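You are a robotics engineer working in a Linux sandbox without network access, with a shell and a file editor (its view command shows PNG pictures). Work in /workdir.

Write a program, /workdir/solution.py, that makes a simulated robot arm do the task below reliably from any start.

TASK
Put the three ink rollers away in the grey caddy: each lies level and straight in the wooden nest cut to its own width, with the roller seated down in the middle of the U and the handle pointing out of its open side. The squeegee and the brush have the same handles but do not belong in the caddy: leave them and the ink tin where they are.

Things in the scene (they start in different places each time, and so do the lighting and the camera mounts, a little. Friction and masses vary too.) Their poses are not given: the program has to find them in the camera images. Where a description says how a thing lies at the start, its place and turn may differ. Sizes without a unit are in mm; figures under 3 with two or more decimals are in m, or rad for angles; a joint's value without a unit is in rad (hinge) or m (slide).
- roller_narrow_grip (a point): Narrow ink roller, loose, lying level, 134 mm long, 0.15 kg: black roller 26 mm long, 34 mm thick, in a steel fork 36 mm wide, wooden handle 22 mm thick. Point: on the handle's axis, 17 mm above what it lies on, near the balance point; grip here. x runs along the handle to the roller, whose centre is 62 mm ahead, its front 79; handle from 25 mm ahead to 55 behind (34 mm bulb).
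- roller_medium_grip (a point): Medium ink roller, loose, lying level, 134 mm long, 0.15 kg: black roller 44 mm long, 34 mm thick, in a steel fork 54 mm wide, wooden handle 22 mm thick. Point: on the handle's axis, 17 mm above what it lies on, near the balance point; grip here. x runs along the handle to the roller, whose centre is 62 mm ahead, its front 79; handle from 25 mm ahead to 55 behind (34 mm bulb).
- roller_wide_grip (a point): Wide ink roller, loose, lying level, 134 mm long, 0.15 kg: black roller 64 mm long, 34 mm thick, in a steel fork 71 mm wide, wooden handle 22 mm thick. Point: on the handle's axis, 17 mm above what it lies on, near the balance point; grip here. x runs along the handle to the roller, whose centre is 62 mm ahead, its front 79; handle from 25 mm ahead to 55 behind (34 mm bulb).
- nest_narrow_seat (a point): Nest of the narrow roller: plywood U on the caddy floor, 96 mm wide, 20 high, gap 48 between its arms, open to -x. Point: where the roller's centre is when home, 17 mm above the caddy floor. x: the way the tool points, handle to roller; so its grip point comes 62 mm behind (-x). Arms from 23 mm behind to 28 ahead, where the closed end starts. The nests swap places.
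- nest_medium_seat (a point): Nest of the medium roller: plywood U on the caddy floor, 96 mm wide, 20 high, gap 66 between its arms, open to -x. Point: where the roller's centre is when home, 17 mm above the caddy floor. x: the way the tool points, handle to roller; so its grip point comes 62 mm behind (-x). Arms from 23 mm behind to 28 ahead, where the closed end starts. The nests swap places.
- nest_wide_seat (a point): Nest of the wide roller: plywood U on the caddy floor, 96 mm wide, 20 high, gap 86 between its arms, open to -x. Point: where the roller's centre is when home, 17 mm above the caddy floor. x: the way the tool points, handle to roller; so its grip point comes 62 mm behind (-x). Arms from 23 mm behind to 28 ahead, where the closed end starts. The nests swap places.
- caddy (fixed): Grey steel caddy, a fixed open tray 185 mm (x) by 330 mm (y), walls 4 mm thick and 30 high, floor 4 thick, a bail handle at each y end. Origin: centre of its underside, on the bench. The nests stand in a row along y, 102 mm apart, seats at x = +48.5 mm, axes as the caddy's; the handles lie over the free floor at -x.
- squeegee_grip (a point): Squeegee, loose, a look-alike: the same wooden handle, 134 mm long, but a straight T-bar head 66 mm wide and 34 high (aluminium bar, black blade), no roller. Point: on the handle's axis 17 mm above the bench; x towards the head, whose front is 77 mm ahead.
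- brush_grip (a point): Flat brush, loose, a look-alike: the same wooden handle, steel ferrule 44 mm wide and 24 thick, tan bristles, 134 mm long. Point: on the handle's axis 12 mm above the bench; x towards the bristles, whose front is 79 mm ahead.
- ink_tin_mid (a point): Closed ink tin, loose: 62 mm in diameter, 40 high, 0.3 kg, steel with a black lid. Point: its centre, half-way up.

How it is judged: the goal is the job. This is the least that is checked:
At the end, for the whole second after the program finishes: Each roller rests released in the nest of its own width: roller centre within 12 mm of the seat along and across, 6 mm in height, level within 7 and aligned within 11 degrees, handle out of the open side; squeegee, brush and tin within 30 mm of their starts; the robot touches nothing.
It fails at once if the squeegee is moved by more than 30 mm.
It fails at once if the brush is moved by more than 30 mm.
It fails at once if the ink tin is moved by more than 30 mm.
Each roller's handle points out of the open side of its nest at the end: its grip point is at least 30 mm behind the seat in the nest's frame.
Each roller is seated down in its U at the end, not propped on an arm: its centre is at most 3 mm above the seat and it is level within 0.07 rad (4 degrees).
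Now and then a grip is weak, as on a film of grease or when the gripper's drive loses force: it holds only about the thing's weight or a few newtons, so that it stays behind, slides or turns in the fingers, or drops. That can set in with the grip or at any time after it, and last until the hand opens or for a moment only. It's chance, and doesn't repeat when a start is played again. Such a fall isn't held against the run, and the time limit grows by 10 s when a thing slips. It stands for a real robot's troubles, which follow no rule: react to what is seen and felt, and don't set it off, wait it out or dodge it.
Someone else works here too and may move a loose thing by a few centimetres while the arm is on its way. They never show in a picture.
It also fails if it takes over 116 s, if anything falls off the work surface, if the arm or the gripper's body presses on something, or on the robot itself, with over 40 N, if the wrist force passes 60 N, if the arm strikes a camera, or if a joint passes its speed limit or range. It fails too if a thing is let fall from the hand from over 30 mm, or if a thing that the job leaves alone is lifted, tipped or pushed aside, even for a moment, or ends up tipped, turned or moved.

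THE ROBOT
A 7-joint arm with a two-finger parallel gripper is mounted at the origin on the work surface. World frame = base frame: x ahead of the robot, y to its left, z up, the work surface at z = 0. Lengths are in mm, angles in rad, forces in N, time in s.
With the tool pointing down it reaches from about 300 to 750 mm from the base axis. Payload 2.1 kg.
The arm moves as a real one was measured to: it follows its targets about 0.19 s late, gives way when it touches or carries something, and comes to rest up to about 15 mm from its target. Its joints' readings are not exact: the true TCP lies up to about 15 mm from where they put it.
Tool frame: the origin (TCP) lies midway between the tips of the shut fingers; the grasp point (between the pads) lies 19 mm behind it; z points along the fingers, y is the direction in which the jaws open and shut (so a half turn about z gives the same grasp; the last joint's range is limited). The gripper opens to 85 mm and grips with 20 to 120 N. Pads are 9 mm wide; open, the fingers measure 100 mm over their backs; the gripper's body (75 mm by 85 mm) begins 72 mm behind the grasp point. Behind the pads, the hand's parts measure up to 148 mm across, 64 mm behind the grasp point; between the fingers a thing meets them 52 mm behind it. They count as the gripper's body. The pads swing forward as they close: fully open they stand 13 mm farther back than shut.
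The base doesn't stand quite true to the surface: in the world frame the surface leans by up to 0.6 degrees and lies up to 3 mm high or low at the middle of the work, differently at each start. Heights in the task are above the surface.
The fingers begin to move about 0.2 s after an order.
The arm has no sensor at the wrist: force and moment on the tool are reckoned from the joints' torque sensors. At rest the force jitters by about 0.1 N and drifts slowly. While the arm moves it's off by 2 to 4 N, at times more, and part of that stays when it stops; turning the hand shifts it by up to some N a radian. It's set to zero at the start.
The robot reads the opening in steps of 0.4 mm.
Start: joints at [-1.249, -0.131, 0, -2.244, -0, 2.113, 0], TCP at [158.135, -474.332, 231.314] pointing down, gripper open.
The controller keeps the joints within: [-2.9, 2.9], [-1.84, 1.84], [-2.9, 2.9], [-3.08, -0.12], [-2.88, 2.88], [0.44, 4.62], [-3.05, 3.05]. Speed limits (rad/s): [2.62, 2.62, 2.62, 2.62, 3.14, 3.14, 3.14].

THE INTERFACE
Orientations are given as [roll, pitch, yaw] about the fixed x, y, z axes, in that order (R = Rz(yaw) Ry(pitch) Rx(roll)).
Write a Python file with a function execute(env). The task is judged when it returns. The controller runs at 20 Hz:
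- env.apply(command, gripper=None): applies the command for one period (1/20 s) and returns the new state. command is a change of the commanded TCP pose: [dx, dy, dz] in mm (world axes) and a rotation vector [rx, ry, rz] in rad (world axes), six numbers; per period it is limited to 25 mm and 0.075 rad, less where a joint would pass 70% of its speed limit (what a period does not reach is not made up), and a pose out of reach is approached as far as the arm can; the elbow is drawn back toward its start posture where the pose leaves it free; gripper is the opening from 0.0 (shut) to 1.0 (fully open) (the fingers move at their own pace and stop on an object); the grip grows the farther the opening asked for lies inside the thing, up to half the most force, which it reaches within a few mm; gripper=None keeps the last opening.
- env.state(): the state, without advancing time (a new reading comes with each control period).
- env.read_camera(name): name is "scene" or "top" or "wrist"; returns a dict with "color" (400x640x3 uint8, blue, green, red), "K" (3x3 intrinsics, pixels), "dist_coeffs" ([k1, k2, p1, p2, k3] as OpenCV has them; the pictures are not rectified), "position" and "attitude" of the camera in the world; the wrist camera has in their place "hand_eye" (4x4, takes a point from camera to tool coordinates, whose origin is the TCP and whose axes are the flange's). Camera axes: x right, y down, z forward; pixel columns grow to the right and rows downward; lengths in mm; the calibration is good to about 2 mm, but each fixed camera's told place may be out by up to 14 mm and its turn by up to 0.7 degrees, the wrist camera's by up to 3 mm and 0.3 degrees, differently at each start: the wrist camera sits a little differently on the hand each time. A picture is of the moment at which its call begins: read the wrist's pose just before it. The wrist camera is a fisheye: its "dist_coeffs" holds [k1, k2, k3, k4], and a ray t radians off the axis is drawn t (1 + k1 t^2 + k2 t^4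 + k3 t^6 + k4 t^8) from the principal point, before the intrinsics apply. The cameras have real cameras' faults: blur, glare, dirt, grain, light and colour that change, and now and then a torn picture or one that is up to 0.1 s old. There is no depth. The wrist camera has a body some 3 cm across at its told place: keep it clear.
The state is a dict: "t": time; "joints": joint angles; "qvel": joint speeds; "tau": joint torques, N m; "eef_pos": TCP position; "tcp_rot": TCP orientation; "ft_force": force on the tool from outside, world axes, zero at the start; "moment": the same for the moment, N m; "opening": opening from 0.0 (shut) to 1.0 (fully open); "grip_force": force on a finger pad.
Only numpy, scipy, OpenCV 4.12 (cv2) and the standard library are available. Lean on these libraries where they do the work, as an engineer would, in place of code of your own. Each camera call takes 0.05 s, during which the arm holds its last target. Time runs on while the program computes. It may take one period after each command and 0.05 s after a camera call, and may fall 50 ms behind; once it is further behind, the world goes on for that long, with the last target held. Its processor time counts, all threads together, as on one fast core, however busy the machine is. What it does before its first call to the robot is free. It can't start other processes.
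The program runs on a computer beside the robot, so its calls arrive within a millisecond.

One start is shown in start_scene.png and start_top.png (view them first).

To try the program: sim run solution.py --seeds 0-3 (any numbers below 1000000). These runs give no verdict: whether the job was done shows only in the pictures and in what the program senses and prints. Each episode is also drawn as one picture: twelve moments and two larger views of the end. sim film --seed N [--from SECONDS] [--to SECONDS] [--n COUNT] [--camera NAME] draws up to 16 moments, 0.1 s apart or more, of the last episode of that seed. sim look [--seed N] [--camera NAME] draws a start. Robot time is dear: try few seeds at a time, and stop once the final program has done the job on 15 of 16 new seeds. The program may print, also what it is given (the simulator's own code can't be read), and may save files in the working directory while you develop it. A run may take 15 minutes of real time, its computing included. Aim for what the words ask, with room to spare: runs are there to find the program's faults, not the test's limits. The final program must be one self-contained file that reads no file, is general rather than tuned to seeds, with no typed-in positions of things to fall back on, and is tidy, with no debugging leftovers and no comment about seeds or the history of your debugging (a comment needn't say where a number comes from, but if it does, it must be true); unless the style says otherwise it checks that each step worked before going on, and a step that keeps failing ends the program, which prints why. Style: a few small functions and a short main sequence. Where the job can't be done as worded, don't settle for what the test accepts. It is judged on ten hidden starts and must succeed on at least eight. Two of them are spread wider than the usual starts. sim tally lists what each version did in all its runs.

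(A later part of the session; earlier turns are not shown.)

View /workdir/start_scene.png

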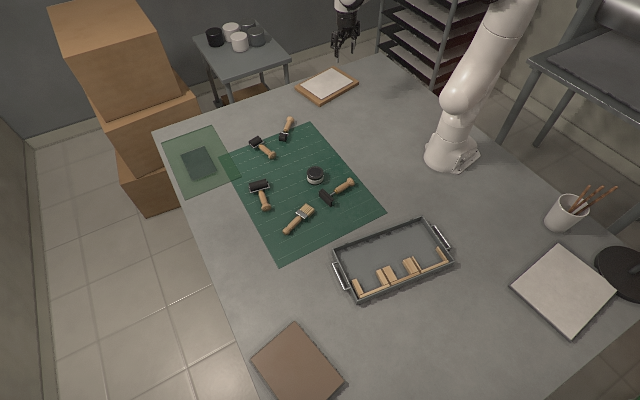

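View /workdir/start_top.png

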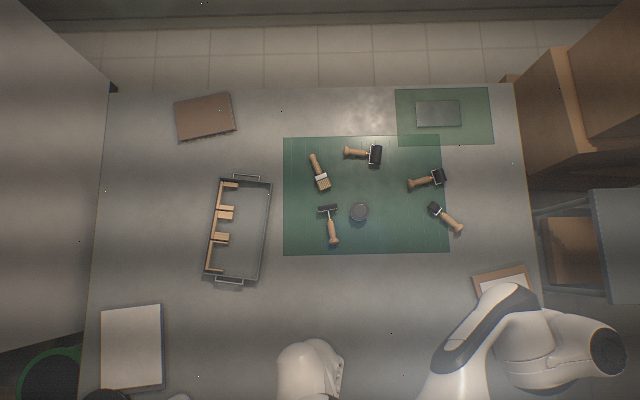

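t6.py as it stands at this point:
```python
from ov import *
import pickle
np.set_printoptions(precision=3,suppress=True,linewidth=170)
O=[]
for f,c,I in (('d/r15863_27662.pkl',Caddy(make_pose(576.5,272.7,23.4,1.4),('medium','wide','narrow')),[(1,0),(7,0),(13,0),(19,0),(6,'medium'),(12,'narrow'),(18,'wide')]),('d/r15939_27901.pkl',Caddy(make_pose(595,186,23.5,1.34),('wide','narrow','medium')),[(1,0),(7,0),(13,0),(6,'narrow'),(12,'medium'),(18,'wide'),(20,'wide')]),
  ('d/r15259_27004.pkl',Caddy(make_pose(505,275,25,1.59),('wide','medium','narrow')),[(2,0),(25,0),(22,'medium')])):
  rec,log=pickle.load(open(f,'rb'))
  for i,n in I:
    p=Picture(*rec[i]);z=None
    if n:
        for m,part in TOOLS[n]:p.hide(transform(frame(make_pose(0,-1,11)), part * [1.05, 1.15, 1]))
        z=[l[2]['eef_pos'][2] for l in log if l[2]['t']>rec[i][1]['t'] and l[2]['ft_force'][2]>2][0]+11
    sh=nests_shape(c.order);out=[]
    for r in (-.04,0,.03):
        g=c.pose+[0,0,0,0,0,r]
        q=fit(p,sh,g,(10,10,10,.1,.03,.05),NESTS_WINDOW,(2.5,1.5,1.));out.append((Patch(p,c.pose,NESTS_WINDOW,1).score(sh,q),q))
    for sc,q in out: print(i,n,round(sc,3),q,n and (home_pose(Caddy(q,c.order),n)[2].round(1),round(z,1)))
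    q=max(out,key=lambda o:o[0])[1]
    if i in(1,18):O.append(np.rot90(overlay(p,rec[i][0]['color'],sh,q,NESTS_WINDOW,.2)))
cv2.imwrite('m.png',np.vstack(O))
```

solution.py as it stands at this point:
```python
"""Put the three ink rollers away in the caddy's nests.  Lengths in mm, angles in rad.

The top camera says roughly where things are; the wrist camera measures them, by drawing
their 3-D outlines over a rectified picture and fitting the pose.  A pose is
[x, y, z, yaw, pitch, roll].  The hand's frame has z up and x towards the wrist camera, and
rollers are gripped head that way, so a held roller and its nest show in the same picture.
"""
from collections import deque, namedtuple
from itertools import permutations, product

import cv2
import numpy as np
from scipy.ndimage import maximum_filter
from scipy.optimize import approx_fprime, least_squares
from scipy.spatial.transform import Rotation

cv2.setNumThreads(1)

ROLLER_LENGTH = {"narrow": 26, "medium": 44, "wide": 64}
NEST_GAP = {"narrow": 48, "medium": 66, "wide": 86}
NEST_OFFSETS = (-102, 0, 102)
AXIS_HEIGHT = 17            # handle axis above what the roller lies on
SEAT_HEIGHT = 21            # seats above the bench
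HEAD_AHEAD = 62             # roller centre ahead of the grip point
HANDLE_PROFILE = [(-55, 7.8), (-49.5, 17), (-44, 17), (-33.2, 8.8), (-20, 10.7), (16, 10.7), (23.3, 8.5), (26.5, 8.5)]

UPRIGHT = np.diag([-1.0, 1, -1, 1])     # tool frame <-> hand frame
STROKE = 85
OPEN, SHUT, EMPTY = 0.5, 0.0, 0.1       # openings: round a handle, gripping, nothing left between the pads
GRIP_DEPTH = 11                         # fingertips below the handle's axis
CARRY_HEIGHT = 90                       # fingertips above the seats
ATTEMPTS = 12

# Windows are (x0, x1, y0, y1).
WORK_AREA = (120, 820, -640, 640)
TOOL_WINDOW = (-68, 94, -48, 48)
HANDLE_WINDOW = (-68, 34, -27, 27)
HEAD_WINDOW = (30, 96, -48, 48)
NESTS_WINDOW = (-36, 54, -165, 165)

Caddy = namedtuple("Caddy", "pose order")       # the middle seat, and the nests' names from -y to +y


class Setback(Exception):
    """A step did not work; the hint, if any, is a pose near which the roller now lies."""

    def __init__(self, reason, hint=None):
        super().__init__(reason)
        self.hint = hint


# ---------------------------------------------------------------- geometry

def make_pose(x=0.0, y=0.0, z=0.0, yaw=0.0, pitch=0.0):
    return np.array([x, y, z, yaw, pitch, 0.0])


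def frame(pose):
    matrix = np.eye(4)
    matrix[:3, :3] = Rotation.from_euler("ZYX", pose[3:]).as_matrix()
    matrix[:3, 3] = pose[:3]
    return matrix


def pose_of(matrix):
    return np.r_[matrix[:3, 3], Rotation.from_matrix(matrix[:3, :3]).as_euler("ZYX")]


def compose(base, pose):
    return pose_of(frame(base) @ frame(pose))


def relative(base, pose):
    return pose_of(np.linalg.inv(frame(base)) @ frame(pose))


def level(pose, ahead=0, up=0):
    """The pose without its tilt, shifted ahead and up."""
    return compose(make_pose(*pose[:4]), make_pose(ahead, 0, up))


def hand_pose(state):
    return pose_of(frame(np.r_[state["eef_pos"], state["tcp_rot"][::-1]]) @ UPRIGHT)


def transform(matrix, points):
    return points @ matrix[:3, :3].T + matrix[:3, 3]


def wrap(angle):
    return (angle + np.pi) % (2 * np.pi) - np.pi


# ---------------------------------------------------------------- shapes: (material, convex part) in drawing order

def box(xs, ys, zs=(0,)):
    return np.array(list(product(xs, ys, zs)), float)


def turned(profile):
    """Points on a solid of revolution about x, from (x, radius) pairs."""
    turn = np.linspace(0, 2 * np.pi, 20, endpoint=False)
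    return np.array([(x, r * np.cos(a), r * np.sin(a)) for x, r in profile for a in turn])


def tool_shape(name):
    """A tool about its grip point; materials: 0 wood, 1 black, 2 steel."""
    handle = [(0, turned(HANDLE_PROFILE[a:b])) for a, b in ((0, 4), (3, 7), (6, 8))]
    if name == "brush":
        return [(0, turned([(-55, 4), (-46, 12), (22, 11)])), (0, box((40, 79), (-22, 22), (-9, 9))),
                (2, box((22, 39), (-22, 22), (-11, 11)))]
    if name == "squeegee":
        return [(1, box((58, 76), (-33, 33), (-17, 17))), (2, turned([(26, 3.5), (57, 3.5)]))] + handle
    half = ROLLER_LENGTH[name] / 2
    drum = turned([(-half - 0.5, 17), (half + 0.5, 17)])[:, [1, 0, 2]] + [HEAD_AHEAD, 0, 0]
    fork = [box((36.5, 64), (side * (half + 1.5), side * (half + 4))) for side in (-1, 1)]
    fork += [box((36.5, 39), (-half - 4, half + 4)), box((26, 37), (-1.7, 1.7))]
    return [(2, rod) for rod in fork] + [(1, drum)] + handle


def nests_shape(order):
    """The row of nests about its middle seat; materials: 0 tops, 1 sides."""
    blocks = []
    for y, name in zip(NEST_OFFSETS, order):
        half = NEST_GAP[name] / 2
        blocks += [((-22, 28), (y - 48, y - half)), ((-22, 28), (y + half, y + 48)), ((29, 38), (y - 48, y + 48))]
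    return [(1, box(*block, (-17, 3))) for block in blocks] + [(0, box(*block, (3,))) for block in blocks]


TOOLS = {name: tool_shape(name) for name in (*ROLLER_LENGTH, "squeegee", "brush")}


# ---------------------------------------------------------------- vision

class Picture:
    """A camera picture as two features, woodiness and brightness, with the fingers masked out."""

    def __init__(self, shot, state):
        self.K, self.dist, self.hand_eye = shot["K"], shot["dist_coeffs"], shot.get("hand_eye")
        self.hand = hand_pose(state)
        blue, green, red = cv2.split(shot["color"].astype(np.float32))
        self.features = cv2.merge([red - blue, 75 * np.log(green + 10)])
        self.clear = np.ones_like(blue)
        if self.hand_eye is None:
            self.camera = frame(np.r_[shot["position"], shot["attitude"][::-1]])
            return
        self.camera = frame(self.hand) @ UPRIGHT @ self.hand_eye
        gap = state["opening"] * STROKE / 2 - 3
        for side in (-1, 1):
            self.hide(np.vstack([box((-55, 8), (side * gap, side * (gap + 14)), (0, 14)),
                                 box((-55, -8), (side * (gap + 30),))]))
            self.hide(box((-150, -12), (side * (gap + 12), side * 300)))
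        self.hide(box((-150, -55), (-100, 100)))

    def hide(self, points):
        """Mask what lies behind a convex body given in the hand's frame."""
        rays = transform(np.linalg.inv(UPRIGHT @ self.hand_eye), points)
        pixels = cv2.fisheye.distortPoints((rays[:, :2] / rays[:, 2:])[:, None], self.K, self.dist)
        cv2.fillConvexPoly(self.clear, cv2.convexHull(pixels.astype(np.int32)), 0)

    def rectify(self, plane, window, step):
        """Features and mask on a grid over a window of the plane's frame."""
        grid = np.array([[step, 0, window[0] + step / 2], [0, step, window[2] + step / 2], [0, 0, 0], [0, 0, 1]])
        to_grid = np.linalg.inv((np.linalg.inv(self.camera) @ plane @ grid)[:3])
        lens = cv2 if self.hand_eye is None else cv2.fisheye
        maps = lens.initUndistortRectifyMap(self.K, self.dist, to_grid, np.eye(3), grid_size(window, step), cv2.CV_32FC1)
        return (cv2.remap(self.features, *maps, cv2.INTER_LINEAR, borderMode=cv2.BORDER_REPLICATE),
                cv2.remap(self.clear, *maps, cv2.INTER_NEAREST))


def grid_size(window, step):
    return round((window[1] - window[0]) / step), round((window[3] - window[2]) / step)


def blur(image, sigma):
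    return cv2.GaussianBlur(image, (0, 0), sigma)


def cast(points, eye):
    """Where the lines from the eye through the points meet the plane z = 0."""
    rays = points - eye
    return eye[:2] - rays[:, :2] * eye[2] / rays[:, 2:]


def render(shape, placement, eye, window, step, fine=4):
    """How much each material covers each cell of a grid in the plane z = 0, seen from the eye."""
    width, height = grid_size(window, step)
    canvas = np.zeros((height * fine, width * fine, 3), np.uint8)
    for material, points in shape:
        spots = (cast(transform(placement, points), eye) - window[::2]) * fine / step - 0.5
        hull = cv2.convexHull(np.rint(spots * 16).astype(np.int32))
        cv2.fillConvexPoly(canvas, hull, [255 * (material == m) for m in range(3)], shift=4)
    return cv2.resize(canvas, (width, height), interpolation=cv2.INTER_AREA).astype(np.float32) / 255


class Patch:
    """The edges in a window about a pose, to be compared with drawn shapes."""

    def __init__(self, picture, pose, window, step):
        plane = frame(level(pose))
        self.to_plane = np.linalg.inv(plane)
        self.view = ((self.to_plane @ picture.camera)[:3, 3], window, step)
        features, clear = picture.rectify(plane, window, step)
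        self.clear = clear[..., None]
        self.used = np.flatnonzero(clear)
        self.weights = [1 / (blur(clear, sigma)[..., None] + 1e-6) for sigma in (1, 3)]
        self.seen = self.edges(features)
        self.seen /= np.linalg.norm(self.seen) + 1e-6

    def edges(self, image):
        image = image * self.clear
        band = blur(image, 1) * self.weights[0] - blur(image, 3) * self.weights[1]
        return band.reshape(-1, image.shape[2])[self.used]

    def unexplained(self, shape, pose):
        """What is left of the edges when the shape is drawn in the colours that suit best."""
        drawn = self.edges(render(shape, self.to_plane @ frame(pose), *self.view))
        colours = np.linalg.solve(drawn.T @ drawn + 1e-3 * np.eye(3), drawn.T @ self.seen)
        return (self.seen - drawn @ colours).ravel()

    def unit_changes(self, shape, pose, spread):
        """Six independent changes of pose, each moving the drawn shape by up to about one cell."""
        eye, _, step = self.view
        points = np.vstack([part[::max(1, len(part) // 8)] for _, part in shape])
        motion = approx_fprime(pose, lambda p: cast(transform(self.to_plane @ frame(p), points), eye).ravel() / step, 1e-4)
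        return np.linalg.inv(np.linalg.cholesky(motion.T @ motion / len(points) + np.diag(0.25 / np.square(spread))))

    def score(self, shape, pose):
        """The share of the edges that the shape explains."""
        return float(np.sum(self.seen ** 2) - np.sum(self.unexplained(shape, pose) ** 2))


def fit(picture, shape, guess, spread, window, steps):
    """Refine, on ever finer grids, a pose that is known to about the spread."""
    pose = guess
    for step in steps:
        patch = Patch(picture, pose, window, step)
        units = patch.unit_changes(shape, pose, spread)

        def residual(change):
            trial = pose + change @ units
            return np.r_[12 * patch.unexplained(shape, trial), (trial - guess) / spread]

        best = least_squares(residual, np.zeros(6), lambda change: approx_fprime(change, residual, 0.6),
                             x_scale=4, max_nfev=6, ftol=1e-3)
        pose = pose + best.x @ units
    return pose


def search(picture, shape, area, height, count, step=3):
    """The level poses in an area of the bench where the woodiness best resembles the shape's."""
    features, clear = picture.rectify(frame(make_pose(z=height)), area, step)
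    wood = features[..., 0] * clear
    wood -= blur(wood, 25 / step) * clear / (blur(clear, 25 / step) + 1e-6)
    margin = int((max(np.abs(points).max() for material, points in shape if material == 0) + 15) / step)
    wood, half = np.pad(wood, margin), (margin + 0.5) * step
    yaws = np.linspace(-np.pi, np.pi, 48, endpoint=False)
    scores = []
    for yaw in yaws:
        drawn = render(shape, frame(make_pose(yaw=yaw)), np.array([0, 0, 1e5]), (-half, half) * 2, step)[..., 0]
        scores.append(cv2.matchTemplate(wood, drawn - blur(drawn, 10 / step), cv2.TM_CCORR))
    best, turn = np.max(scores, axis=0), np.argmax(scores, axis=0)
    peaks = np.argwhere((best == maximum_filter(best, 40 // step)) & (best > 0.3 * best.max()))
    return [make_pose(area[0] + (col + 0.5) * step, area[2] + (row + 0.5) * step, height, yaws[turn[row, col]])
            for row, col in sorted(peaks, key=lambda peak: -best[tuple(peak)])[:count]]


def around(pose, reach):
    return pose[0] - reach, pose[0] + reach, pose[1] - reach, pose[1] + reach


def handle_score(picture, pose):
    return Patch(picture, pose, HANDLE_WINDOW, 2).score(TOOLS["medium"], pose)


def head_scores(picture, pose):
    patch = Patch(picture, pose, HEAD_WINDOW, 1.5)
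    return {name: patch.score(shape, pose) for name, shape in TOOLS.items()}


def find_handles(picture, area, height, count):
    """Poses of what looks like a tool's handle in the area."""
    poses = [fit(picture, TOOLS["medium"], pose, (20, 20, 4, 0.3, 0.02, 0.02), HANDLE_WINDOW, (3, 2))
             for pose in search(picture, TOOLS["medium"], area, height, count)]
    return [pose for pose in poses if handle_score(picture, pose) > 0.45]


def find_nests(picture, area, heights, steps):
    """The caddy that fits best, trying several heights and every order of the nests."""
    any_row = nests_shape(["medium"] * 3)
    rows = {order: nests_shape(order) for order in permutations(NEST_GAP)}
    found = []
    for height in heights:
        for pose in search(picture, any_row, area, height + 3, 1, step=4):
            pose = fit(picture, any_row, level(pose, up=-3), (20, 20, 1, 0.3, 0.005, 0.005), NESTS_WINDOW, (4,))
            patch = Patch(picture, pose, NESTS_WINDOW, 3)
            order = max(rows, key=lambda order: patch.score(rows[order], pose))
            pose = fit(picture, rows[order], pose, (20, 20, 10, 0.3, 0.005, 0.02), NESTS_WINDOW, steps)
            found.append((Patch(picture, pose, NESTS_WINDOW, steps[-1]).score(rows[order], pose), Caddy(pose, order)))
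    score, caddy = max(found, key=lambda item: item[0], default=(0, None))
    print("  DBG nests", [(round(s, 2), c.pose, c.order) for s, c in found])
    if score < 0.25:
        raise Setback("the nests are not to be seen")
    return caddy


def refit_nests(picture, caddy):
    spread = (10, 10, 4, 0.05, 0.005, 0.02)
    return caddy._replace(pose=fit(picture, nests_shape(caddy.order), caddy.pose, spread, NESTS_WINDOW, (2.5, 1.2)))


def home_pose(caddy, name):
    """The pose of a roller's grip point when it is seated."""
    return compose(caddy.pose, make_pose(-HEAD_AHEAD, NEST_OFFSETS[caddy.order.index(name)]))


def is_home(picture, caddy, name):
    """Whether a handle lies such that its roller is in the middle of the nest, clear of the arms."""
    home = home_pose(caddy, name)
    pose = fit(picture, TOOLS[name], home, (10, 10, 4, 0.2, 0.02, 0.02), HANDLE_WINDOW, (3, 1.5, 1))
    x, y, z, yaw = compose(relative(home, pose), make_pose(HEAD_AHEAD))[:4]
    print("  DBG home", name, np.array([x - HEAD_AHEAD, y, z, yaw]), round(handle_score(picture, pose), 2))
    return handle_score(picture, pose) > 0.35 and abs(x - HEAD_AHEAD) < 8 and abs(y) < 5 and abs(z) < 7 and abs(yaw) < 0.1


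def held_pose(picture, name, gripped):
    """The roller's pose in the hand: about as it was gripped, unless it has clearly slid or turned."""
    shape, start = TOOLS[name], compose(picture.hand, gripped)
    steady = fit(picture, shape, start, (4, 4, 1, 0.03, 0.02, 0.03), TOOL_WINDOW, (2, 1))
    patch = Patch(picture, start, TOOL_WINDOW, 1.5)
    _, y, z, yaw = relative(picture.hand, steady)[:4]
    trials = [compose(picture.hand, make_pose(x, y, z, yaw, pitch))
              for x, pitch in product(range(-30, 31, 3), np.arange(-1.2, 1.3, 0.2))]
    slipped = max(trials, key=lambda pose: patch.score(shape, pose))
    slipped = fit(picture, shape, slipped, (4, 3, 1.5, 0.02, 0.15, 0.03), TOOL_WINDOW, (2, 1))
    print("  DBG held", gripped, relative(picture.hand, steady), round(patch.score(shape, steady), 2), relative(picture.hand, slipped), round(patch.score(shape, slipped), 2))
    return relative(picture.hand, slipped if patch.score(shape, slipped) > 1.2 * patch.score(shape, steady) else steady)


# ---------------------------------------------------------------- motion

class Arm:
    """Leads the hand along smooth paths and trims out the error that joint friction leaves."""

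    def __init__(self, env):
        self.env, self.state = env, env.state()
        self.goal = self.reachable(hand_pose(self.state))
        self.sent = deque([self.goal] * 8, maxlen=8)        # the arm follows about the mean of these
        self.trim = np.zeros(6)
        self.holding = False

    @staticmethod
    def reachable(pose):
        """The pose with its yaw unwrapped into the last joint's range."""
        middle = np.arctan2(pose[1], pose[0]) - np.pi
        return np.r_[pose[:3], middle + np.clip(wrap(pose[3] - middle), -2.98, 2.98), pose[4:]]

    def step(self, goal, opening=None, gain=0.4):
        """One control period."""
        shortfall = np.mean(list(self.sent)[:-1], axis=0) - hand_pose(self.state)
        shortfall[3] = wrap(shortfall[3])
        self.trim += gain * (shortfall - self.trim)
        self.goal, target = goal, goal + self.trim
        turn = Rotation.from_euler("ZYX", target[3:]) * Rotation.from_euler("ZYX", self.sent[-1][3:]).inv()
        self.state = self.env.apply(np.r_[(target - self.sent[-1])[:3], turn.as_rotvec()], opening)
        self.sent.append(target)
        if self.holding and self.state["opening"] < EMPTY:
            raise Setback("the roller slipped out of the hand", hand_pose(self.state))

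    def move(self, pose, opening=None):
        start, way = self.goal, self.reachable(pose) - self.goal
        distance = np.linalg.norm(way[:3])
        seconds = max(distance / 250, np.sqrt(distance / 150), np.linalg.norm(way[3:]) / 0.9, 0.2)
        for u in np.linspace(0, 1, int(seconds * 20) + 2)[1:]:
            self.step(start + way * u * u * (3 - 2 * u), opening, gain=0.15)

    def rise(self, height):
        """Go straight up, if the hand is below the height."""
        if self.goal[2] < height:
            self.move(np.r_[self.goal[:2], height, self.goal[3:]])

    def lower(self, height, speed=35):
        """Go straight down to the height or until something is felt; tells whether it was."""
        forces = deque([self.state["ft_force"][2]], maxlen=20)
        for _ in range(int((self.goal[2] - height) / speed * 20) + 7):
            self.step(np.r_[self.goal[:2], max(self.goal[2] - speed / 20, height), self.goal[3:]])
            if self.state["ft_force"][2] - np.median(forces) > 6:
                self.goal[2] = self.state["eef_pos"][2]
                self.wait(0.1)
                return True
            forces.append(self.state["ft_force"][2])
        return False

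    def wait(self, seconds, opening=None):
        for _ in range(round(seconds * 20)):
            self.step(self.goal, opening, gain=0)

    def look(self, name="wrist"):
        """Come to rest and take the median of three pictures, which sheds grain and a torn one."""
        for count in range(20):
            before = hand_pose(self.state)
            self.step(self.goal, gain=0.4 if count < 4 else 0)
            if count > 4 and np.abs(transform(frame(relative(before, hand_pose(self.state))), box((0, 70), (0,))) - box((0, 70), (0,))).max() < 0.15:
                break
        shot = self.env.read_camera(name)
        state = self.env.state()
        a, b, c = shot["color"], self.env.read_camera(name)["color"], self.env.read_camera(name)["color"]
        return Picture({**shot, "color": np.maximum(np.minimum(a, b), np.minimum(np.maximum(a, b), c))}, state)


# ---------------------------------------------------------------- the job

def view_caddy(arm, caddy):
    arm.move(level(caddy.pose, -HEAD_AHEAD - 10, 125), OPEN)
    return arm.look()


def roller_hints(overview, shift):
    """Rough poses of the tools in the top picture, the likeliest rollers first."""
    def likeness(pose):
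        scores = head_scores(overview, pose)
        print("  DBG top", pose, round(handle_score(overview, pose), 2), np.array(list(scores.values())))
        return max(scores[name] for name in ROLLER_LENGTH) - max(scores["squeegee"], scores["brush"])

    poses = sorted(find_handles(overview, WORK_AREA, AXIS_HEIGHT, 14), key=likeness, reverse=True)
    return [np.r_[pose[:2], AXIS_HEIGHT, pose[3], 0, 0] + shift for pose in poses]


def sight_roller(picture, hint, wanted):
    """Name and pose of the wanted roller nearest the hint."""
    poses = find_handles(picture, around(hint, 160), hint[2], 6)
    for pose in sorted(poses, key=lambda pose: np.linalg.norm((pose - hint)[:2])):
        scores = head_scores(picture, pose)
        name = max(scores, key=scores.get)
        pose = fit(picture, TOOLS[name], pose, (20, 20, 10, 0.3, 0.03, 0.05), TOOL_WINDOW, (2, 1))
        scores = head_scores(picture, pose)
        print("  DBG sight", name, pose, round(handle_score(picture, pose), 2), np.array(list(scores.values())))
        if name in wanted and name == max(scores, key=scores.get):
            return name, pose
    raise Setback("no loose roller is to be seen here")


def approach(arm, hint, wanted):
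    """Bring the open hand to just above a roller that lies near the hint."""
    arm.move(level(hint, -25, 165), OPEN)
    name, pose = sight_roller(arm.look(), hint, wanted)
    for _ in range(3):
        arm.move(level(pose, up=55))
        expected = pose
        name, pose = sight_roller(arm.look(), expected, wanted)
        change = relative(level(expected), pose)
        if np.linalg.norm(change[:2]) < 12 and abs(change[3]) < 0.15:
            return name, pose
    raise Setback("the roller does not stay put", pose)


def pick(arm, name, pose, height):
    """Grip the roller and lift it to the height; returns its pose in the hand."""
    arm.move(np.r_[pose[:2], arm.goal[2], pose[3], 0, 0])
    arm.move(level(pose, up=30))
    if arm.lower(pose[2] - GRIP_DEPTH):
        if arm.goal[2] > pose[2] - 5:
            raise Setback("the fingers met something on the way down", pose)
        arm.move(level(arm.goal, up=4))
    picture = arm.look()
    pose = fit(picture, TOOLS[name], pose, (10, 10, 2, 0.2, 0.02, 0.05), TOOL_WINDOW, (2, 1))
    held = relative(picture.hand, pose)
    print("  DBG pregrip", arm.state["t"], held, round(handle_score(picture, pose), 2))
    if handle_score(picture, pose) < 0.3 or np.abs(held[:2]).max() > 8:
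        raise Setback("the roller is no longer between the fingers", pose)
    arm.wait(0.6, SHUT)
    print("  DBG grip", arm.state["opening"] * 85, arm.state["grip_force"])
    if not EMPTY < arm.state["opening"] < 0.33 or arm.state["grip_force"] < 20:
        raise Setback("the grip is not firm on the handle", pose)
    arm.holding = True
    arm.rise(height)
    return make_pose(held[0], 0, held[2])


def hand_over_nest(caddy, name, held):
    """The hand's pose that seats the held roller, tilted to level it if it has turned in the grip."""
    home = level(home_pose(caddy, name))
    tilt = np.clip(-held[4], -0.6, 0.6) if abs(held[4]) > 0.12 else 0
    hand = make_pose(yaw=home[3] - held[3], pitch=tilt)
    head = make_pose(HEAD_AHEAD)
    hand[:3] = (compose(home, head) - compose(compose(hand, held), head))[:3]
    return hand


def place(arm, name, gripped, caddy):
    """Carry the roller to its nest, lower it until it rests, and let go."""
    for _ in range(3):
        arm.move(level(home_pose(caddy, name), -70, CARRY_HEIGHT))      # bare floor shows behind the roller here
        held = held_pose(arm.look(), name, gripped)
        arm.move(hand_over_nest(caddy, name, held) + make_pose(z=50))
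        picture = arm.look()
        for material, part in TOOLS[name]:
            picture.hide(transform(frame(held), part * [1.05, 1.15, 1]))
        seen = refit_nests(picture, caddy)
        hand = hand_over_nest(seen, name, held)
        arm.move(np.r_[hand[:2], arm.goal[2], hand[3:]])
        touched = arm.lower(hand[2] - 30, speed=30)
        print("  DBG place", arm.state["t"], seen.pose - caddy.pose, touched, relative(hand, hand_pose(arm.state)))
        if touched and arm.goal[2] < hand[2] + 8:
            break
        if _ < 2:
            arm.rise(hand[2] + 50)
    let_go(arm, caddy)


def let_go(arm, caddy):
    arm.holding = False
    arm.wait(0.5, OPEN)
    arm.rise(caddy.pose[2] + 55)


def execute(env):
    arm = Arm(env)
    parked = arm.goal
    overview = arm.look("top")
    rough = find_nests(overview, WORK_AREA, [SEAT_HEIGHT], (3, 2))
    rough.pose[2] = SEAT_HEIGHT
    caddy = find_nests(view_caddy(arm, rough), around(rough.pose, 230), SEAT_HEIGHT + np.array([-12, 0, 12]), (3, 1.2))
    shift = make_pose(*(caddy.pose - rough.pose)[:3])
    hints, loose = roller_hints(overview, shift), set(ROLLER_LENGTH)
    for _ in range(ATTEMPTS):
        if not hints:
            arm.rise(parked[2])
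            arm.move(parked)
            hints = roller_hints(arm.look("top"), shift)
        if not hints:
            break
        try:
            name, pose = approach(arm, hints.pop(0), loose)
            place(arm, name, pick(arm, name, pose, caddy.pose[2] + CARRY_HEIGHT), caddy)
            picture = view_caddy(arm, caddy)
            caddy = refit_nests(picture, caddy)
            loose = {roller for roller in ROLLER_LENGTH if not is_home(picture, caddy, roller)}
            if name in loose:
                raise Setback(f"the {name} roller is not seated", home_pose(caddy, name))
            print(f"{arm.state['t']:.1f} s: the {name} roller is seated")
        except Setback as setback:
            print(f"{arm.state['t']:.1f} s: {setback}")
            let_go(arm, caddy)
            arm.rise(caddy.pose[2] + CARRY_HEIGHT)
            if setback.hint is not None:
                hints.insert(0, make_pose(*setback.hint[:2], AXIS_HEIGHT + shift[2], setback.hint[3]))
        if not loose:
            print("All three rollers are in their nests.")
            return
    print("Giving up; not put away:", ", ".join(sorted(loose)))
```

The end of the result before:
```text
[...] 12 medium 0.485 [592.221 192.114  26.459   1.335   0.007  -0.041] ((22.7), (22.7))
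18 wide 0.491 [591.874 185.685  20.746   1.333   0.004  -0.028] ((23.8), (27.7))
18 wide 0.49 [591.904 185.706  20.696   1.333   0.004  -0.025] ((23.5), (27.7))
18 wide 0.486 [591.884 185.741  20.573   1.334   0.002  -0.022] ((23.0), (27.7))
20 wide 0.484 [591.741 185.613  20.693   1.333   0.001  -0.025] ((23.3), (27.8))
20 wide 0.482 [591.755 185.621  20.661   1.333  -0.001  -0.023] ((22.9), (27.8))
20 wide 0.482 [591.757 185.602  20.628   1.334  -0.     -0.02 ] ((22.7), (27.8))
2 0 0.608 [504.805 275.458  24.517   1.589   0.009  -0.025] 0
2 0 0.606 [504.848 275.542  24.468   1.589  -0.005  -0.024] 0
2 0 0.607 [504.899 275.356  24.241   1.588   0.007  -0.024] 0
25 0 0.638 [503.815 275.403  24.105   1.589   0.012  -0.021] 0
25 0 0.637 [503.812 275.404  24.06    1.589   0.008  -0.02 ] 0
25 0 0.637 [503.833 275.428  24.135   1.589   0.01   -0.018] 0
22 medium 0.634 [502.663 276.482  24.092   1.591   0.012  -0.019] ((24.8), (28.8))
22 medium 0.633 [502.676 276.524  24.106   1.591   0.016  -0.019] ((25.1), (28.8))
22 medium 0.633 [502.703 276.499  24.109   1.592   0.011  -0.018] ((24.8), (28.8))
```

```bash
cd /workdir; python3 - <<'E'
exec(open('ed.py').read())
rep("(20, 20, 10, 0.3, 0.005, 0.02), NESTS_WINDOW, steps)","(20, 20, 10, 0.3, 0.02, 0.05), NESTS_WINDOW, steps)")
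sub("def refit_nests","def home_pose",'''def refit_nests(picture, caddy):
    pose = fit(picture, nests_shape(caddy.order), caddy.pose, (10, 10, 6, 0.05, 0.02, 0.02), NESTS_WINDOW, (3, 1.5, 1))
    return Caddy(pose, caddy.order)


def untilted(caddy, hand):
    """Where the caddy is for the arm's moves: it stands level, so a tilt seen is an error in the hand's attitude."""
    offset = relative(caddy.pose, hand)[:3]
    return Caddy(level(np.r_[hand[:3] - frame(level(caddy.pose))[:3, :3] @ offset, caddy.pose[3:]]), caddy.order)


''')
rep("seen = refit_nests(picture, caddy)","seen = untilted(refit_nests(picture, caddy), picture.hand)")
rep("abs(z) < 7","abs(z) < 10")
rep("(20, 20, 10, 0.3, 0.03, 0.05), TOOL_WINDOW","(20, 20, 10, 0.3, 0.07, 0.1), TOOL_WINDOW")
rep("return make_pose(held[0], 0, held[2])","return make_pose(held[0], 0, held[2], 0, held[4])")
rep("hand[2] + 8:","hand[2] + 10:")
rep("arm.move(level(home_pose(caddy, name), -70, CARRY_HEIGHT))","arm.move(level(home_pose(caddy, name), -60, CARRY_HEIGHT))")
save()
E
cat > t7.py <<'E'
from solution import *
import pickle,time,sys
np.set_printoptions(precision=2,suppress=True,linewidth=170)
for f,names in (('d/r15863_27662.pkl',('medium','narrow','wide')),('d/r15939_27901.pkl',('narrow','medium','wide'))):
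    rec,log=pickle.load(open(f,'rb'));P=lambda i:Picture(*rec[i])
    rough=find_nests(P(0),WORK_AREA,[21],(3,2));caddy=find_nests(P(1),around(rough.pose,230),[9,21,33],(3,1.2))
    for k,n in enumerate(names):
        i=2+6*k
        for j in (i,i+1,i+2):
            p=P(j);h=level(p.hand,20);h[2]=21;sight_roller(p,h,{n})
        held=held_pose(P(i+3),n,make_pose(0,0,11))
        if rec[i+5][1]['opening']>.4:
            p=P(i+5);caddy=refit_nests(p,caddy);[is_home(p,caddy,n) for n in names[:k+1]]
E
OMP_NUM_THREADS=1 OPENBLAS_NUM_THREADS=1 python3 t7.py; cat solution.py recorder.py > dev.py; sim run dev.py --seeds 3-6
```

```text
  DBG nests [(0.67, array([574.33, 286.82,  30.07,   1.39,   0.01,  -0.02]), ('medium', 'wide', 'narrow'))]
  DBG nests [(0.58, array([574.77, 272.94,  25.05,   1.39,   0.01,  -0.03]), ('medium', 'wide', 'narrow')), (0.59, array([574.81, 273.01,  25.1 ,   1.39,   0.01,  -0.03]), ('medium', 'wide', 'narrow')), (0.58, array([574.72, 272.91,  25.15,   1.39,   0.  ,  -0.03]), ('medium', 'wide', 'narrow'))]
  DBG sight medium [468.52 -59.07  20.17  -1.7   -0.01   0.05] 0.69 [0.25 0.53 0.27 0.01 0.28]
  DBG sight medium [467.   -54.6   20.16  -1.7   -0.01   0.03] 0.63 [0.22 0.49 0.24 0.01 0.25]
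  DBG sight medium [466.46 -51.83  19.71  -1.69   0.01  -0.03] 0.59 [0.2  0.53 0.3  0.01 0.22]
  DBG held [ 0.  0. 11.  0.  0.  0.] [-1.65 -1.08 10.9   0.    0.01  0.  ] 0.35 [-1.71 -1.7  10.99  0.01  0.06  0.01] 0.34
  DBG home medium [ 0.87 -1.14  2.89 -0.  ] 0.58
  DBG sight narrow [ 557.57 -251.83   19.82   -0.84    0.07    0.08] 0.81 [0.52 0.14 0.12 0.03 0.04]
  DBG sight narrow [ 556.47 -247.13   19.03   -0.83   -0.01    0.06] 0.83 [0.55 0.1  0.1  0.03 0.03]
  DBG sight narrow [ 556.64 -244.24   20.09   -0.83   -0.01    0.02] 0.8 [0.54 0.08 0.08 0.04 0.03]
  DBG held [ 0.  0. 11.  0.  0.  0.] [-1.57 -1.65 10.91  0.    0.    0.01] 0.36 [-1.69 -1.91 11.57 -0.01  0.06  0.02] 0.35
  DBG home medium [ 0.61 -1.62  1.23 -0.  ] 0.59
  DBG home narrow [-2.1   0.71 -1.55 -0.  ] 0.69
  DBG sight wide [ 630.02 -115.57   20.31   -2.46   -0.      0.  ] 0.76 [0.14 0.26 0.57 0.04 0.08]
  DBG sight wide [ 628.86 -110.99   20.55   -2.45    0.01   -0.  ] 0.74 [0.14 0.25 0.49 0.02 0.09]
  DBG sight wide [ 628.35 -108.65   22.17   -2.45    0.05   -0.  ] 0.69 [0.09 0.16 0.47 0.04 0.06]
  DBG held [ 0.  0. 11.  0.  0.  0.] [ 0.5  -1.11 10.5  -0.    0.02  0.01] 0.36 [ 0.51 -1.25 11.07 -0.    0.06  0.  ] 0.36
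  DBG home medium [ 0.66 -1.51  1.41 -0.01] 0.58
  DBG home narrow [-1.52  0.62 -1.27 -0.  ] 0.7
  DBG home wide [ 0.92 -5.69 -0.1  -0.02] 0.71
  DBG nests [(0.65, array([583.26, 186.29,  24.94,   1.32,   0.  ,  -0.01]), ('wide', 'narrow', 'medium'))]
  DBG nests [(0.71, array([594.08, 186.12,  23.3 ,   1.33,   0.01,  -0.04]), ('wide', 'narrow', 'medium')), (0.71, array([594.08, 186.1 ,  23.32,   1.33,   0.01,  -0.04]), ('wide', 'narrow', 'medium')), (0.71, array([594.16, 186.07,  23.49,   1.33,   0.  ,  -0.03]), ('wide', 'narrow', 'medium'))]
  DBG sight narrow [478.52 -89.42  18.93  -2.08  -0.01   0.05] 0.59 [0.41 0.21 0.15 0.02 0.1 ]
  DBG sight narrow [477.41 -83.7   18.27  -2.07   0.     0.1 ] 0.57 [0.44 0.2  0.16 0.02 0.12]
  DBG sight narrow [476.68 -81.28  19.62  -2.07   0.02   0.05] 0.48 [0.46 0.09 0.12 0.02 0.09]
  DBG held [ 0.  0. 11.  0.  0.  0.] [-0.74 -1.47 10.89  0.03  0.01  0.03] 0.38 [-0.93 -1.67 11.6   0.03  0.06  0.03] 0.38
  DBG home narrow [-1.05 -3.99 -0.29 -0.02] 0.58
  DBG sight medium [616.36 -92.65  20.54  -0.35  -0.02   0.07] 0.75 [0.11 0.49 0.14 0.02 0.24]
  DBG sight medium [614.46 -88.8   20.59  -0.35  -0.02   0.06] 0.72 [0.07 0.35 0.1  0.02 0.18]
  DBG sight medium [613.58 -86.36  21.61  -0.34  -0.01   0.01] 0.57 [0.09 0.36 0.1  0.02 0.16]
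  DBG held [ 0.  0. 11.  0.  0.  0.] [-2.34 -1.53 11.76  0.01  0.01 -0.01] 0.31 [-2.3  -1.33 12.97  0.01  0.01 -0.01] 0.32
  DBG home narrow [-1.19 -4.16 -0.83 -0.02] 0.59
  DBG home medium [-0.69 -4.16 -0.12 -0.01] 0.66
  DBG sight wide [ 509.07 -289.97   20.72    0.58    0.01    0.05] 0.66 [0.21 0.36 0.65 0.03 0.25]
  DBG sight wide [ 509.8  -285.86   20.17    0.58    0.02   -0.02] 0.68 [0.22 0.38 0.7  0.04 0.28]
  DBG sight wide [ 510.18 -283.7    19.74    0.59    0.03   -0.04] 0.66 [0.23 0.39 0.69 0.05 0.25]
  DBG held [ 0.  0. 11.  0.  0.  0.] [ 0.59 -0.35 10.71  0.01  0.01 -0.01] 0.38 [ 0.63 -0.29 11.48  0.01  0.04 -0.01] 0.38
seed 3: ran (71.93 s, 4.92 s of it while the program computed)
  peaks (forces smoothed over 0.04 s; joint_speed as a share of its limit): {'wrist_N': 7.88, 'joint_speed': 0.49}; upsets: ['roller_narrow was moved 25 mm at 2.0 s']
  printed:
      DBG nests [(0.65, array([583.26, 186.29,  24.94,   1.32,   0.  ,  -0.01]), ('wide', 'narrow', 'medium'))]
      DBG nests [(0.71, array([594.06, 186.1 ,  23.19,   1.33,   0.  ,  -0.04]), ('wide', 'narrow', 'medium')), (0.7, array([594.13, 186.09,  23.3 ,   1.33,   0.01,  -0.04]), ('wide', 'narrow', 'medium')), (0.71, array([594.05, 186.11,  23.41,   1.33,   0.01,  -0.04]), ('wide', 'narrow', 'medium'))]
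      DBG top [ 485.95 -106.66   16.72   -2.07    0.      0.  ] 0.73 [0.42 0.24 0.18 0.01 0.11]
      DBG top [ 510.78 -283.21   18.2     0.58   -0.      0.  ] 0.77 [0.14 0.21 0.5  0.02 0.26]
      DBG top [612.78 -86.94  15.8   -0.34  -0.    -0.  ] 0.74 [0.03 0.38 0.12 0.02 0.14]
      DBG top [756.13 -33.11  16.59   0.33  -0.01   0.  ] 0.6 [0.02 0.04 0.14 0.25 0.01]
      DBG top [ 344.87 -207.82   15.17    2.75   -0.     -0.  ] 0.48 [0.06 0.22 0.06 0.   0.34]
      DBG sight narrow [478.52 -89.15  18.05  -2.09  -0.01   0.07] 0.59 [0.46 0.21 0.15 0.02 0.09]
      DBG sight narrow [477.38 -83.62  17.96  -2.07   0.01   0.08] 0.57 [0.44 0.19 0.16 0.02 0.12]
      DBG pregrip 13.8833 [-1.47 -2.02 11.09  0.    0.01  0.08] 0.49
      DBG grip 18.130679156908663 59.19700336642563
      DBG held [-1.47  0.   11.09  0.    0.01  0.  ] [-0.98 -0.92 11.1   0.02  0.02  0.03] 0.29 [-1.02 -1.11 10.63  0.03  0.02  0.03] 0.29
      DBG place 23.825 [-3.28  2.9   1.44  0.   -0.    0.04] True [ 0.14 -0.65 -0.99 -0.   -0.   -0.  ]
      DBG home narrow [-0.78 -0.97 -0.96 -0.02] 0.59
      DBG home medium [ 1.31 -2.67 -0.13  0.  ] 0.02
      DBG home wide [-2.72 -1.36  0.51  0.02] 0.02
    26.2 s: the narrow roller is seated
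      DBG sight wide [ 509.29 -289.88   21.52    0.58    0.01    0.05] 0.67 [0.22 0.36 0.66 0.02 0.26]
      DBG sight wide [ 509.82 -285.92   20.57    0.58    0.01   -0.  ] 0.68 [0.23 0.38 0.71 0.03 0.28]
      DBG pregrip 34.1667 [ 1.22  2.98 10.92  0.    0.01 -0.02] 0.66
      DBG grip 18.130679156908663 59.66283967718482
      DBG held [ 1.22  0.   10.92  0.    0.01  0.  ] [ 0.69 -0.38 10.54  0.01  0.01 -0.01] 0.39 [ 0.73 -0.41 11.42  0.01  0.04 -0.01] 0.39
      DBG place 42.9083 [-2.86  0.76  1.96  0.   -0.01  0.04] True [ 0.2  -0.16  0.77 -0.   -0.   -0.  ]
      DBG home narrow [-0.23 -1.07  0.29 -0.02] 0.54
      DBG home medium [ 1.01 -2.79 -0.28  0.  ] 0.02
      DBG home wide [ 1.02 -1.03  1.99 -0.01] 0.45
    45.5 s: the wide roller is seated
      DBG sight medium [616.47 -92.66  21.31  -0.35  -0.03   0.08] 0.75 [0.16 0.49 0.17 0.02 0.26]
      DBG sight medium [614.26 -88.9   19.82  -0.35  -0.01   0.02] 0.72 [0.07 0.4  0.12 0.01 0.21]
      DBG pregrip 56.2 [-2.6   2.05 11.69  0.   -0.01  0.01] 0.58
      DBG grip 18.130679156908663 59.58912339876406
      DBG held [-2.6   0.   11.69  0.   -0.01  0.  ] [-2.23 -0.69 12.31  0.   -0.01 -0.01] 0.33 [-2.2  -0.79 12.88  0.    0.01 -0.01] 0.34
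      DBG place 67.3667 [-3.12  7.46 -0.61  0.01 -0.01  0.04] True [ 0.14 -0.36  1.69 -0.   -0.   -0.  ]
      DBG home narrow [-0.21 -0.97  0.25 -0.02] 0.56
      DBG home medium [ 0.11 -0.64  0.2  -0.02] 0.65
      DBG home wide [ 0.96 -1.18  1.93 -0.01] 0.44
    70.0 s: the medium roller is seated
    All three rollers are in their nests.
    d/r16216_27901.pkl
seed 4: ran (89.73 s, 6.08 s of it while the program computed)
  peaks (forces smoothed over 0.04 s; joint_speed as a share of its limit): {'wrist_N': 8.71, 'joint_speed': 0.63}
  printed:
      DBG nests [(0.78, array([579.12, 169.92,  19.44,   1.65,   0.  ,   0.03]), ('narrow', 'wide', 'medium'))]
      DBG nests [(0.69, array([598.4 , 161.44,  22.35,   1.66,   0.01,  -0.02]), ('narrow', 'wide', 'medium')), (0.69, array([598.27, 161.51,  22.45,   1.66,   0.01,  -0.02]), ('narrow', 'wide', 'medium')), (0.69, array([598.31, 161.4 ,  22.7 ,   1.66,   0.01,  -0.02]), ('narrow', 'wide', 'medium'))]
      DBG top [ 428.12 -357.48   15.78    2.86   -0.      0.  ] 0.71 [0.26 0.33 0.61 0.02 0.22]
      DBG top [ 418.43 -162.77   16.58   -0.52   -0.     -0.  ] 0.67 [0.15 0.28 0.24 0.02 0.27]
      DBG top [460.49 -61.66  17.05   0.13  -0.     0.  ] 0.7 [0.01 0.01 0.02 0.02 0.  ]
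      DBG top [ 622.48 -222.14   15.27   -1.63    0.      0.  ] 0.72 [0.27 0.07 0.06 0.03 0.04]
      DBG sight wide [ 440.92 -376.55   25.42    2.87    0.01    0.11] 0.69 [0.2  0.36 0.63 0.03 0.25]
      DBG sight wide [ 441.59 -372.07   24.44    2.88    0.03   -0.01] 0.72 [0.21 0.38 0.7  0.03 0.23]
      DBG pregrip 12.7917 [ 1.28 -2.8  11.52  0.01  0.03 -0.03] 0.68
      DBG grip 18.130679156908663 58.91569135710597
    14.1 s: the roller slipped out of the hand
      DBG sight wide [ 443.15 -382.73   24.91    2.86    0.02    0.07] 0.68 [0.2  0.37 0.66 0.03 0.19]
      DBG sight wide [ 444.17 -378.07   24.75    2.87    0.02   -0.01] 0.72 [0.21 0.38 0.69 0.03 0.29]
      DBG pregrip 20.9583 [ 0.76 -3.48 10.6   0.    0.03 -0.02] 0.68
      DBG grip 18.130679156908663 59.0700510609895
      DBG held [ 0.76  0.   10.6   0.    0.03  0.  ] [ 0.92 -1.12  9.15  0.01  0.05 -0.  ] 0.61 [ 0.93 -1.71  8.61  0.01  0.07  0.  ] 0.58
      DBG place 29.425 [-2.52  2.89  1.92  0.   -0.01  0.02] True [ 0.33 -0.72 -1.45 -0.   -0.   -0.  ]
      DBG home narrow [-7.1  -1.16  0.83  0.05] 0.07
      DBG home medium [-3.23 -2.4   2.58 -0.  ] 0.02
      DBG home wide [-0.97 -0.26  1.96 -0.01] 0.66
    31.8 s: the wide roller is seated
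      DBG sight narrow [ 639.83 -238.81   21.63   -1.63    0.04    0.07] 0.68 [0.55 0.1  0.08 0.02 0.03]
      DBG sight wide [ 638.91 -233.47   20.33   -1.61   -0.01    0.16] 0.67 [0.35 0.11 0.12 0.   0.05]
    37.7 s: no loose roller is to be seen here
      DBG sight medium [ 434.19 -178.75   22.81   -0.54   -0.02    0.07] 0.66 [0.14 0.34 0.18 0.02 0.29]
      DBG sight medium [ 433.31 -174.91   21.81   -0.53    0.01   -0.02] 0.65 [0.11 0.32 0.17 0.   0.26]
      DBG pregrip 45.875 [-0.72  2.15 12.62  0.01  0.01 -0.01] 0.7
      DBG grip 18.524824355971894 58.75484538730234
      DBG held [-0.72  0.   12.62  0.    0.01  0.  ] [ 0.26 -1.35 12.35  0.    0.02 -0.  ] 0.44 [-0.21 -1.42 12.23  0.    0.04 -0.  ] 0.43
      DBG place 56.9083 [-3.66  7.25  0.98  0.01 -0.01  0.02] True [ 0.   -1.24  0.69 -0.    0.   -0.  ]
      DBG home narrow [-2.33 -3.18  0.24 -0.  ] 0.02
      DBG home medium [-0.9  -0.58  1.48 -0.01] 0.57
      DBG home wide [-0.89 -0.24  1.68 -0.01] 0.67
    59.6 s: the medium roller is seated
      DBG sight squeegee [480.53 -75.92  26.74   0.11   0.02   0.03] 0.58 [0.02 0.01 0.03 0.32 0.  ]
      DBG sight wide [498.18  89.25  21.81   1.66   0.07   0.01] 0.65 [0.09 0.36 0.42 0.03 0.05]
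    62.2 s: no loose roller is to be seen here
      DBG top [460.52 -61.95  16.71   0.12  -0.     0.  ] 0.72 [0.02 0.01 0.02 0.04 0.  ]
      DBG top [ 622.59 -222.22   15.35   -1.64   -0.     -0.  ] 0.72 [0.25 0.07 0.05 0.03 0.03]
      DBG top [483.71 102.05  16.1    1.64  -0.    -0.  ] 0.62 [0.01 0.04 0.07 0.01 0.03]
      DBG top [584.47 109.9   16.07   1.65  -0.01  -0.  ] 0.63 [0.01 0.02 0.02 0.   0.03]
      DBG sight narrow [ 639.49 -238.61   21.59   -1.63   -0.01    0.07] 0.68 [0.52 0.11 0.09 0.03 0.04]
      DBG sight narrow [ 638.51 -234.03   21.08   -1.63    0.      0.04] 0.66 [0.43 0.11 0.1  0.   0.07]
      DBG pregrip 75.1833 [-2.62 -1.77 12.1   0.    0.    0.06] 0.62
      DBG grip 18.524824355971894 58.78388270968571
      DBG held [-2.62  0.   12.1   0.    0.    0.  ] [-1.84 -1.97 11.55  0.03  0.01  0.  ] 0.37 [-2.38 -3.28 12.16  0.05  0.08  0.02] 0.4
      DBG place 85.3917 [-1.72  0.73  1.12  0.   -0.02  0.02] True [ 0.28 -0.97  0.13 -0.    0.   -0.  ]
      DBG home narrow [-0.02 -0.16  3.1  -0.02] 0.65
      DBG home medium [-0.52 -0.73  2.48 -0.01] 0.6
      DBG home wide [-0.8  -0.45  1.52 -0.01] 0.66
    88.1 s: the narrow roller is seated
    All three rollers are in their nests.
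    d/r16260_26991.pkl
seed 5: ran (63.11 s, 5.01 s of it while the program computed)
  peaks (forces smoothed over 0.04 s; joint_speed as a share of its limit): {'wrist_N': 7.02, 'joint_speed': 0.49}
  printed:
      DBG nests [(0.72, array([573.84, 220.77,  19.52,   1.69,  -0.  ,   0.01]), ('wide', 'narrow', 'medium'))]
      DBG nests [(0.72, array([585.77, 215.29,  22.86,   1.7 ,   0.01,  -0.03]), ('wide', 'narrow', 'medium')), (0.72, array([585.72, 215.31,  22.93,   1.7 ,   0.01,  -0.03]), ('wide', 'narrow', 'medium')), (0.72, array([585.77, 215.25,  23.12,   1.7 ,   0.01,  -0.03]), ('wide', 'narrow', 'medium'))]
      DBG top [656.86 -37.71  16.88   1.01  -0.    -0.  ] 0.71 [0.03 0.23 0.07 0.01 0.04]
      DBG top [ 646.83 -142.31   16.4     0.46   -0.      0.  ] 0.76 [0.03 0.03 0.05 0.32 0.01]
      DBG top [ 538.99 -212.71   14.73    2.66   -0.     -0.  ] 0.74 [0.35 0.12 0.12 0.01 0.09]
      DBG top [ 370.23 -264.06   16.5     0.91    0.     -0.  ] 0.69 [0.12 0.18 0.34 0.03 0.24]
      DBG sight narrow [ 545.8  -227.42   16.72    2.67    0.07    0.16] 0.73 [0.59 0.18 0.14 0.03 0.14]
      DBG sight narrow [ 545.99 -222.68   17.79    2.67    0.03    0.08] 0.77 [0.57 0.15 0.16 0.01 0.14]
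      DBG pregrip 13.05 [ 2.34 -2.26 10.98  0.01  0.03  0.1 ] 0.68
      DBG grip 18.130679156908663 58.8428267692143
      DBG held [ 2.34  0.   10.98  0.    0.03  0.  ] [ 2.01 -1.67 10.95  0.01  0.04  0.02] 0.31 [ 2.35 -2.83 12.04  0.01  0.14  0.02] 0.28
      DBG place 21.4583 [-3.62  2.46  1.83  0.   -0.01  0.03] True [-0.12 -2.01 -2.   -0.    0.   -0.  ]
      DBG home narrow [-2.44 -1.15 -4.62 -0.01] 0.61
      DBG home medium [ 0.71 -0.58  0.2   0.  ] 0.02
      DBG home wide [-7.27 -5.58  0.12 -0.02] 0.05
    23.9 s: the narrow roller is seated
      DBG sight medium [669.27 -52.2   20.43   1.02  -0.01   0.1 ] 0.73 [0.3  0.53 0.25 0.02 0.31]
      DBG sight medium [667.89 -48.39  19.81   1.02   0.     0.03] 0.7 [0.19 0.43 0.22 0.04 0.27]
      DBG pregrip 30.9167 [ 1.35  3.3  11.55  0.01  0.01  0.01] 0.59
      DBG grip 18.130679156908663 58.99258594494313
      DBG held [ 1.35  0.   11.55  0.    0.01  0.  ] [ 0.92 -1.42 11.54 -0.01  0.02  0.01] 0.34 [ 1.02 -1.43 12.45 -0.02  0.06  0.01] 0.34
      DBG place 38.525 [-4.34  6.37  1.37  0.   -0.02  0.03] True [-0.08 -0.26 -0.93  0.    0.   -0.  ]
      DBG home narrow [-1.51 -1.28 -3.23 -0.01] 0.62
      DBG home medium [-0.25  0.61 -0.62 -0.01] 0.51
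      DBG home wide [ 0.55 -0.    0.16  0.  ] 0.04
    41.2 s: the medium roller is seated
      DBG sight wide [ 377.42 -281.46   16.72    0.91   -0.      0.04] 0.69 [0.2  0.34 0.6  0.04 0.26]
      DBG sight wide [ 377.9  -277.26   16.09    0.92    0.02   -0.01] 0.69 [0.15 0.25 0.58 0.04 0.22]
      DBG pregrip 49.0 [ 1.86  2.2  11.93  0.    0.02 -0.02] 0.65
      DBG grip 18.130679156908663 58.70426860637963
      DBG held [ 1.86  0.   11.93  0.    0.02  0.  ] [ 1.62 -1.58 11.66  0.    0.03  0.01] 0.43 [ 1.78 -1.53 12.62 -0.    0.08  0.  ] 0.42
      DBG place 58.5417 [-2.5   1.17  1.55  0.   -0.02  0.03] True [ 0.16 -1.97 -1.07 -0.   -0.   -0.  ]
      DBG home narrow [-1.19 -1.5  -2.31 -0.01] 0.64
      DBG home medium [-0.16  0.52 -0.2  -0.01] 0.53
      DBG home wide [-0.55 -3.69 -2.17 -0.01] 0.63
    61.2 s: the wide roller is seated
    All three rollers are in their nests.
    d/r16210_27459.pkl
seed 6: ran (69.68 s, 4.83 s of it while the program computed)
  peaks (forces smoothed over 0.04 s; joint_speed as a share of its limit): {'wrist_N': 7.47, 'joint_speed': 0.56}
  printed:
      DBG nests [(0.57, array([412.3 , 344.92,  22.57,   1.53,   0.  ,   0.02]), ('wide', 'medium', 'narrow'))]
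      DBG nests [(0.61, array([431.99, 343.23,  28.82,   1.53,   0.01,  -0.03]), ('wide', 'medium', 'narrow')), (0.62, array([431.92, 343.17,  28.81,   1.53,   0.  ,  -0.03]), ('wide', 'medium', 'narrow')), (0.61, array([432.01, 343.28,  28.71,   1.53,   0.01,  -0.03]), ('wide', 'medium', 'narrow'))]
      DBG top [ 420.71 -140.89   16.79    0.35   -0.      0.  ] 0.76 [0.01 0.01 0.04 0.05 0.02]
      DBG top [713.94 -82.61  15.66   3.05  -0.    -0.  ] 0.66 [0.08 0.18 0.4  0.02 0.26]
      DBG top [ 569.42 -109.24   17.49   -1.77    0.      0.  ] 0.79 [0.45 0.07 0.09 0.03 0.03]
      DBG top [ 640.16 -212.46   17.84   -1.55    0.      0.  ] 0.78 [0.11 0.4  0.16 0.05 0.21]
      DBG sight narrow [ 578.65 -119.27   25.55   -1.79    0.05    0.06] 0.74 [0.7  0.14 0.1  0.03 0.07]
      DBG sight narrow [ 576.77 -114.55   24.75   -1.78    0.01    0.03] 0.77 [0.6  0.11 0.12 0.01 0.06]
      DBG pregrip 14.3667 [-2.21 -2.33 11.87  0.    0.02  0.  ] 0.69
      DBG grip 18.130679156908663 59.66252236627042
      DBG held [-2.21  0.   11.87  0.    0.02  0.  ] [-0.88 -3.46 11.27  0.02  0.03  0.  ] 0.21 [-1.08 -4.7  11.1   0.04  0.08  0.01] 0.21
      DBG place 24.7167 [-4.07  6.7   1.24  0.   -0.    0.03] True [ 0.41 -0.89 -1.07 -0.   -0.   -0.  ]
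      DBG home narrow [-1.47  0.6   0.33 -0.01] 0.47
      DBG home medium [-2.98 -1.05  0.32  0.02] 0.01
      DBG home wide [-7.09  0.32  1.03  0.05] 0.08
    27.4 s: the narrow roller is seated
      DBG sight medium [ 644.82 -225.68   26.01   -1.57   -0.      0.03] 0.78 [0.16 0.62 0.2  0.02 0.42]
      DBG sight medium [ 643.68 -221.15   25.96   -1.56   -0.02    0.04] 0.75 [0.16 0.57 0.2  0.01 0.37]
      DBG pregrip 36.5167 [-3.33 -1.48 11.62  0.   -0.01  0.02] 0.76
      DBG grip 17.73653395784543 59.72820304334164
      DBG held [-3.33  0.   11.62  0.   -0.01  0.  ] [-2.24 -2.5  10.79  0.01 -0.01 -0.01] 0.31 [-2.4  -3.23 10.08  0.01  0.05 -0.01] 0.33
      DBG place 46.375 [-3.04  2.43  1.23  0.   -0.01  0.03] True [ 0.62 -1.34  0.76  0.   -0.   -0.01]
      DBG home narrow [-0.97  1.1   0.49 -0.01] 0.47
      DBG home medium [-0.78 -0.55  0.38 -0.01] 0.53
      DBG home wide [-0.55 -2.23  0.26 -0.02] 0.01
    48.8 s: the medium roller is seated
      DBG sight wide [722.34 -96.4   27.38   3.03   0.04   0.06] 0.71 [0.14 0.28 0.75 0.05 0.12]
      DBG sight wide [721.19 -92.18  26.76   3.04   0.04   0.02] 0.74 [0.16 0.26 0.71 0.06 0.21]
      DBG pregrip 56.8167 [ 1.46 -3.17 10.34  0.    0.05  0.02] 0.8
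      DBG grip 17.73653395784543 59.82333010062575
      DBG held [ 1.46  0.   10.34  0.    0.05  0.  ] [ 2.09 -2.41 10.26 -0.01  0.05  0.  ] 0.28 [ 2.43 -3.14 10.04 -0.    0.05 -0.01] 0.29
      DBG place 65.1667 [-2.64 -1.27  1.14  0.   -0.01  0.02] True [ 0.71 -0.57 -1.42 -0.   -0.   -0.  ]
      DBG home narrow [-0.84 -0.07  0.79 -0.02] 0.45
      DBG home medium [-0.48 -0.86  0.94 -0.01] 0.53
      DBG home wide [-1.33 -0.38 -0.88 -0.01] 0.67
    67.8 s: the wide roller is seated
    All three rollers are in their nests.
    d/r16217_30641.pkl
seed 3 drawn, picture: /workdir/pics/film_8_3.png
seed 4 drawn, picture: /workdir/pics/film_8_4.png
seed 5 drawn, picture: /workdir/pics/film_8_5.png
seed 6 drawn, picture: /workdir/pics/film_8_6.png
4 run
```

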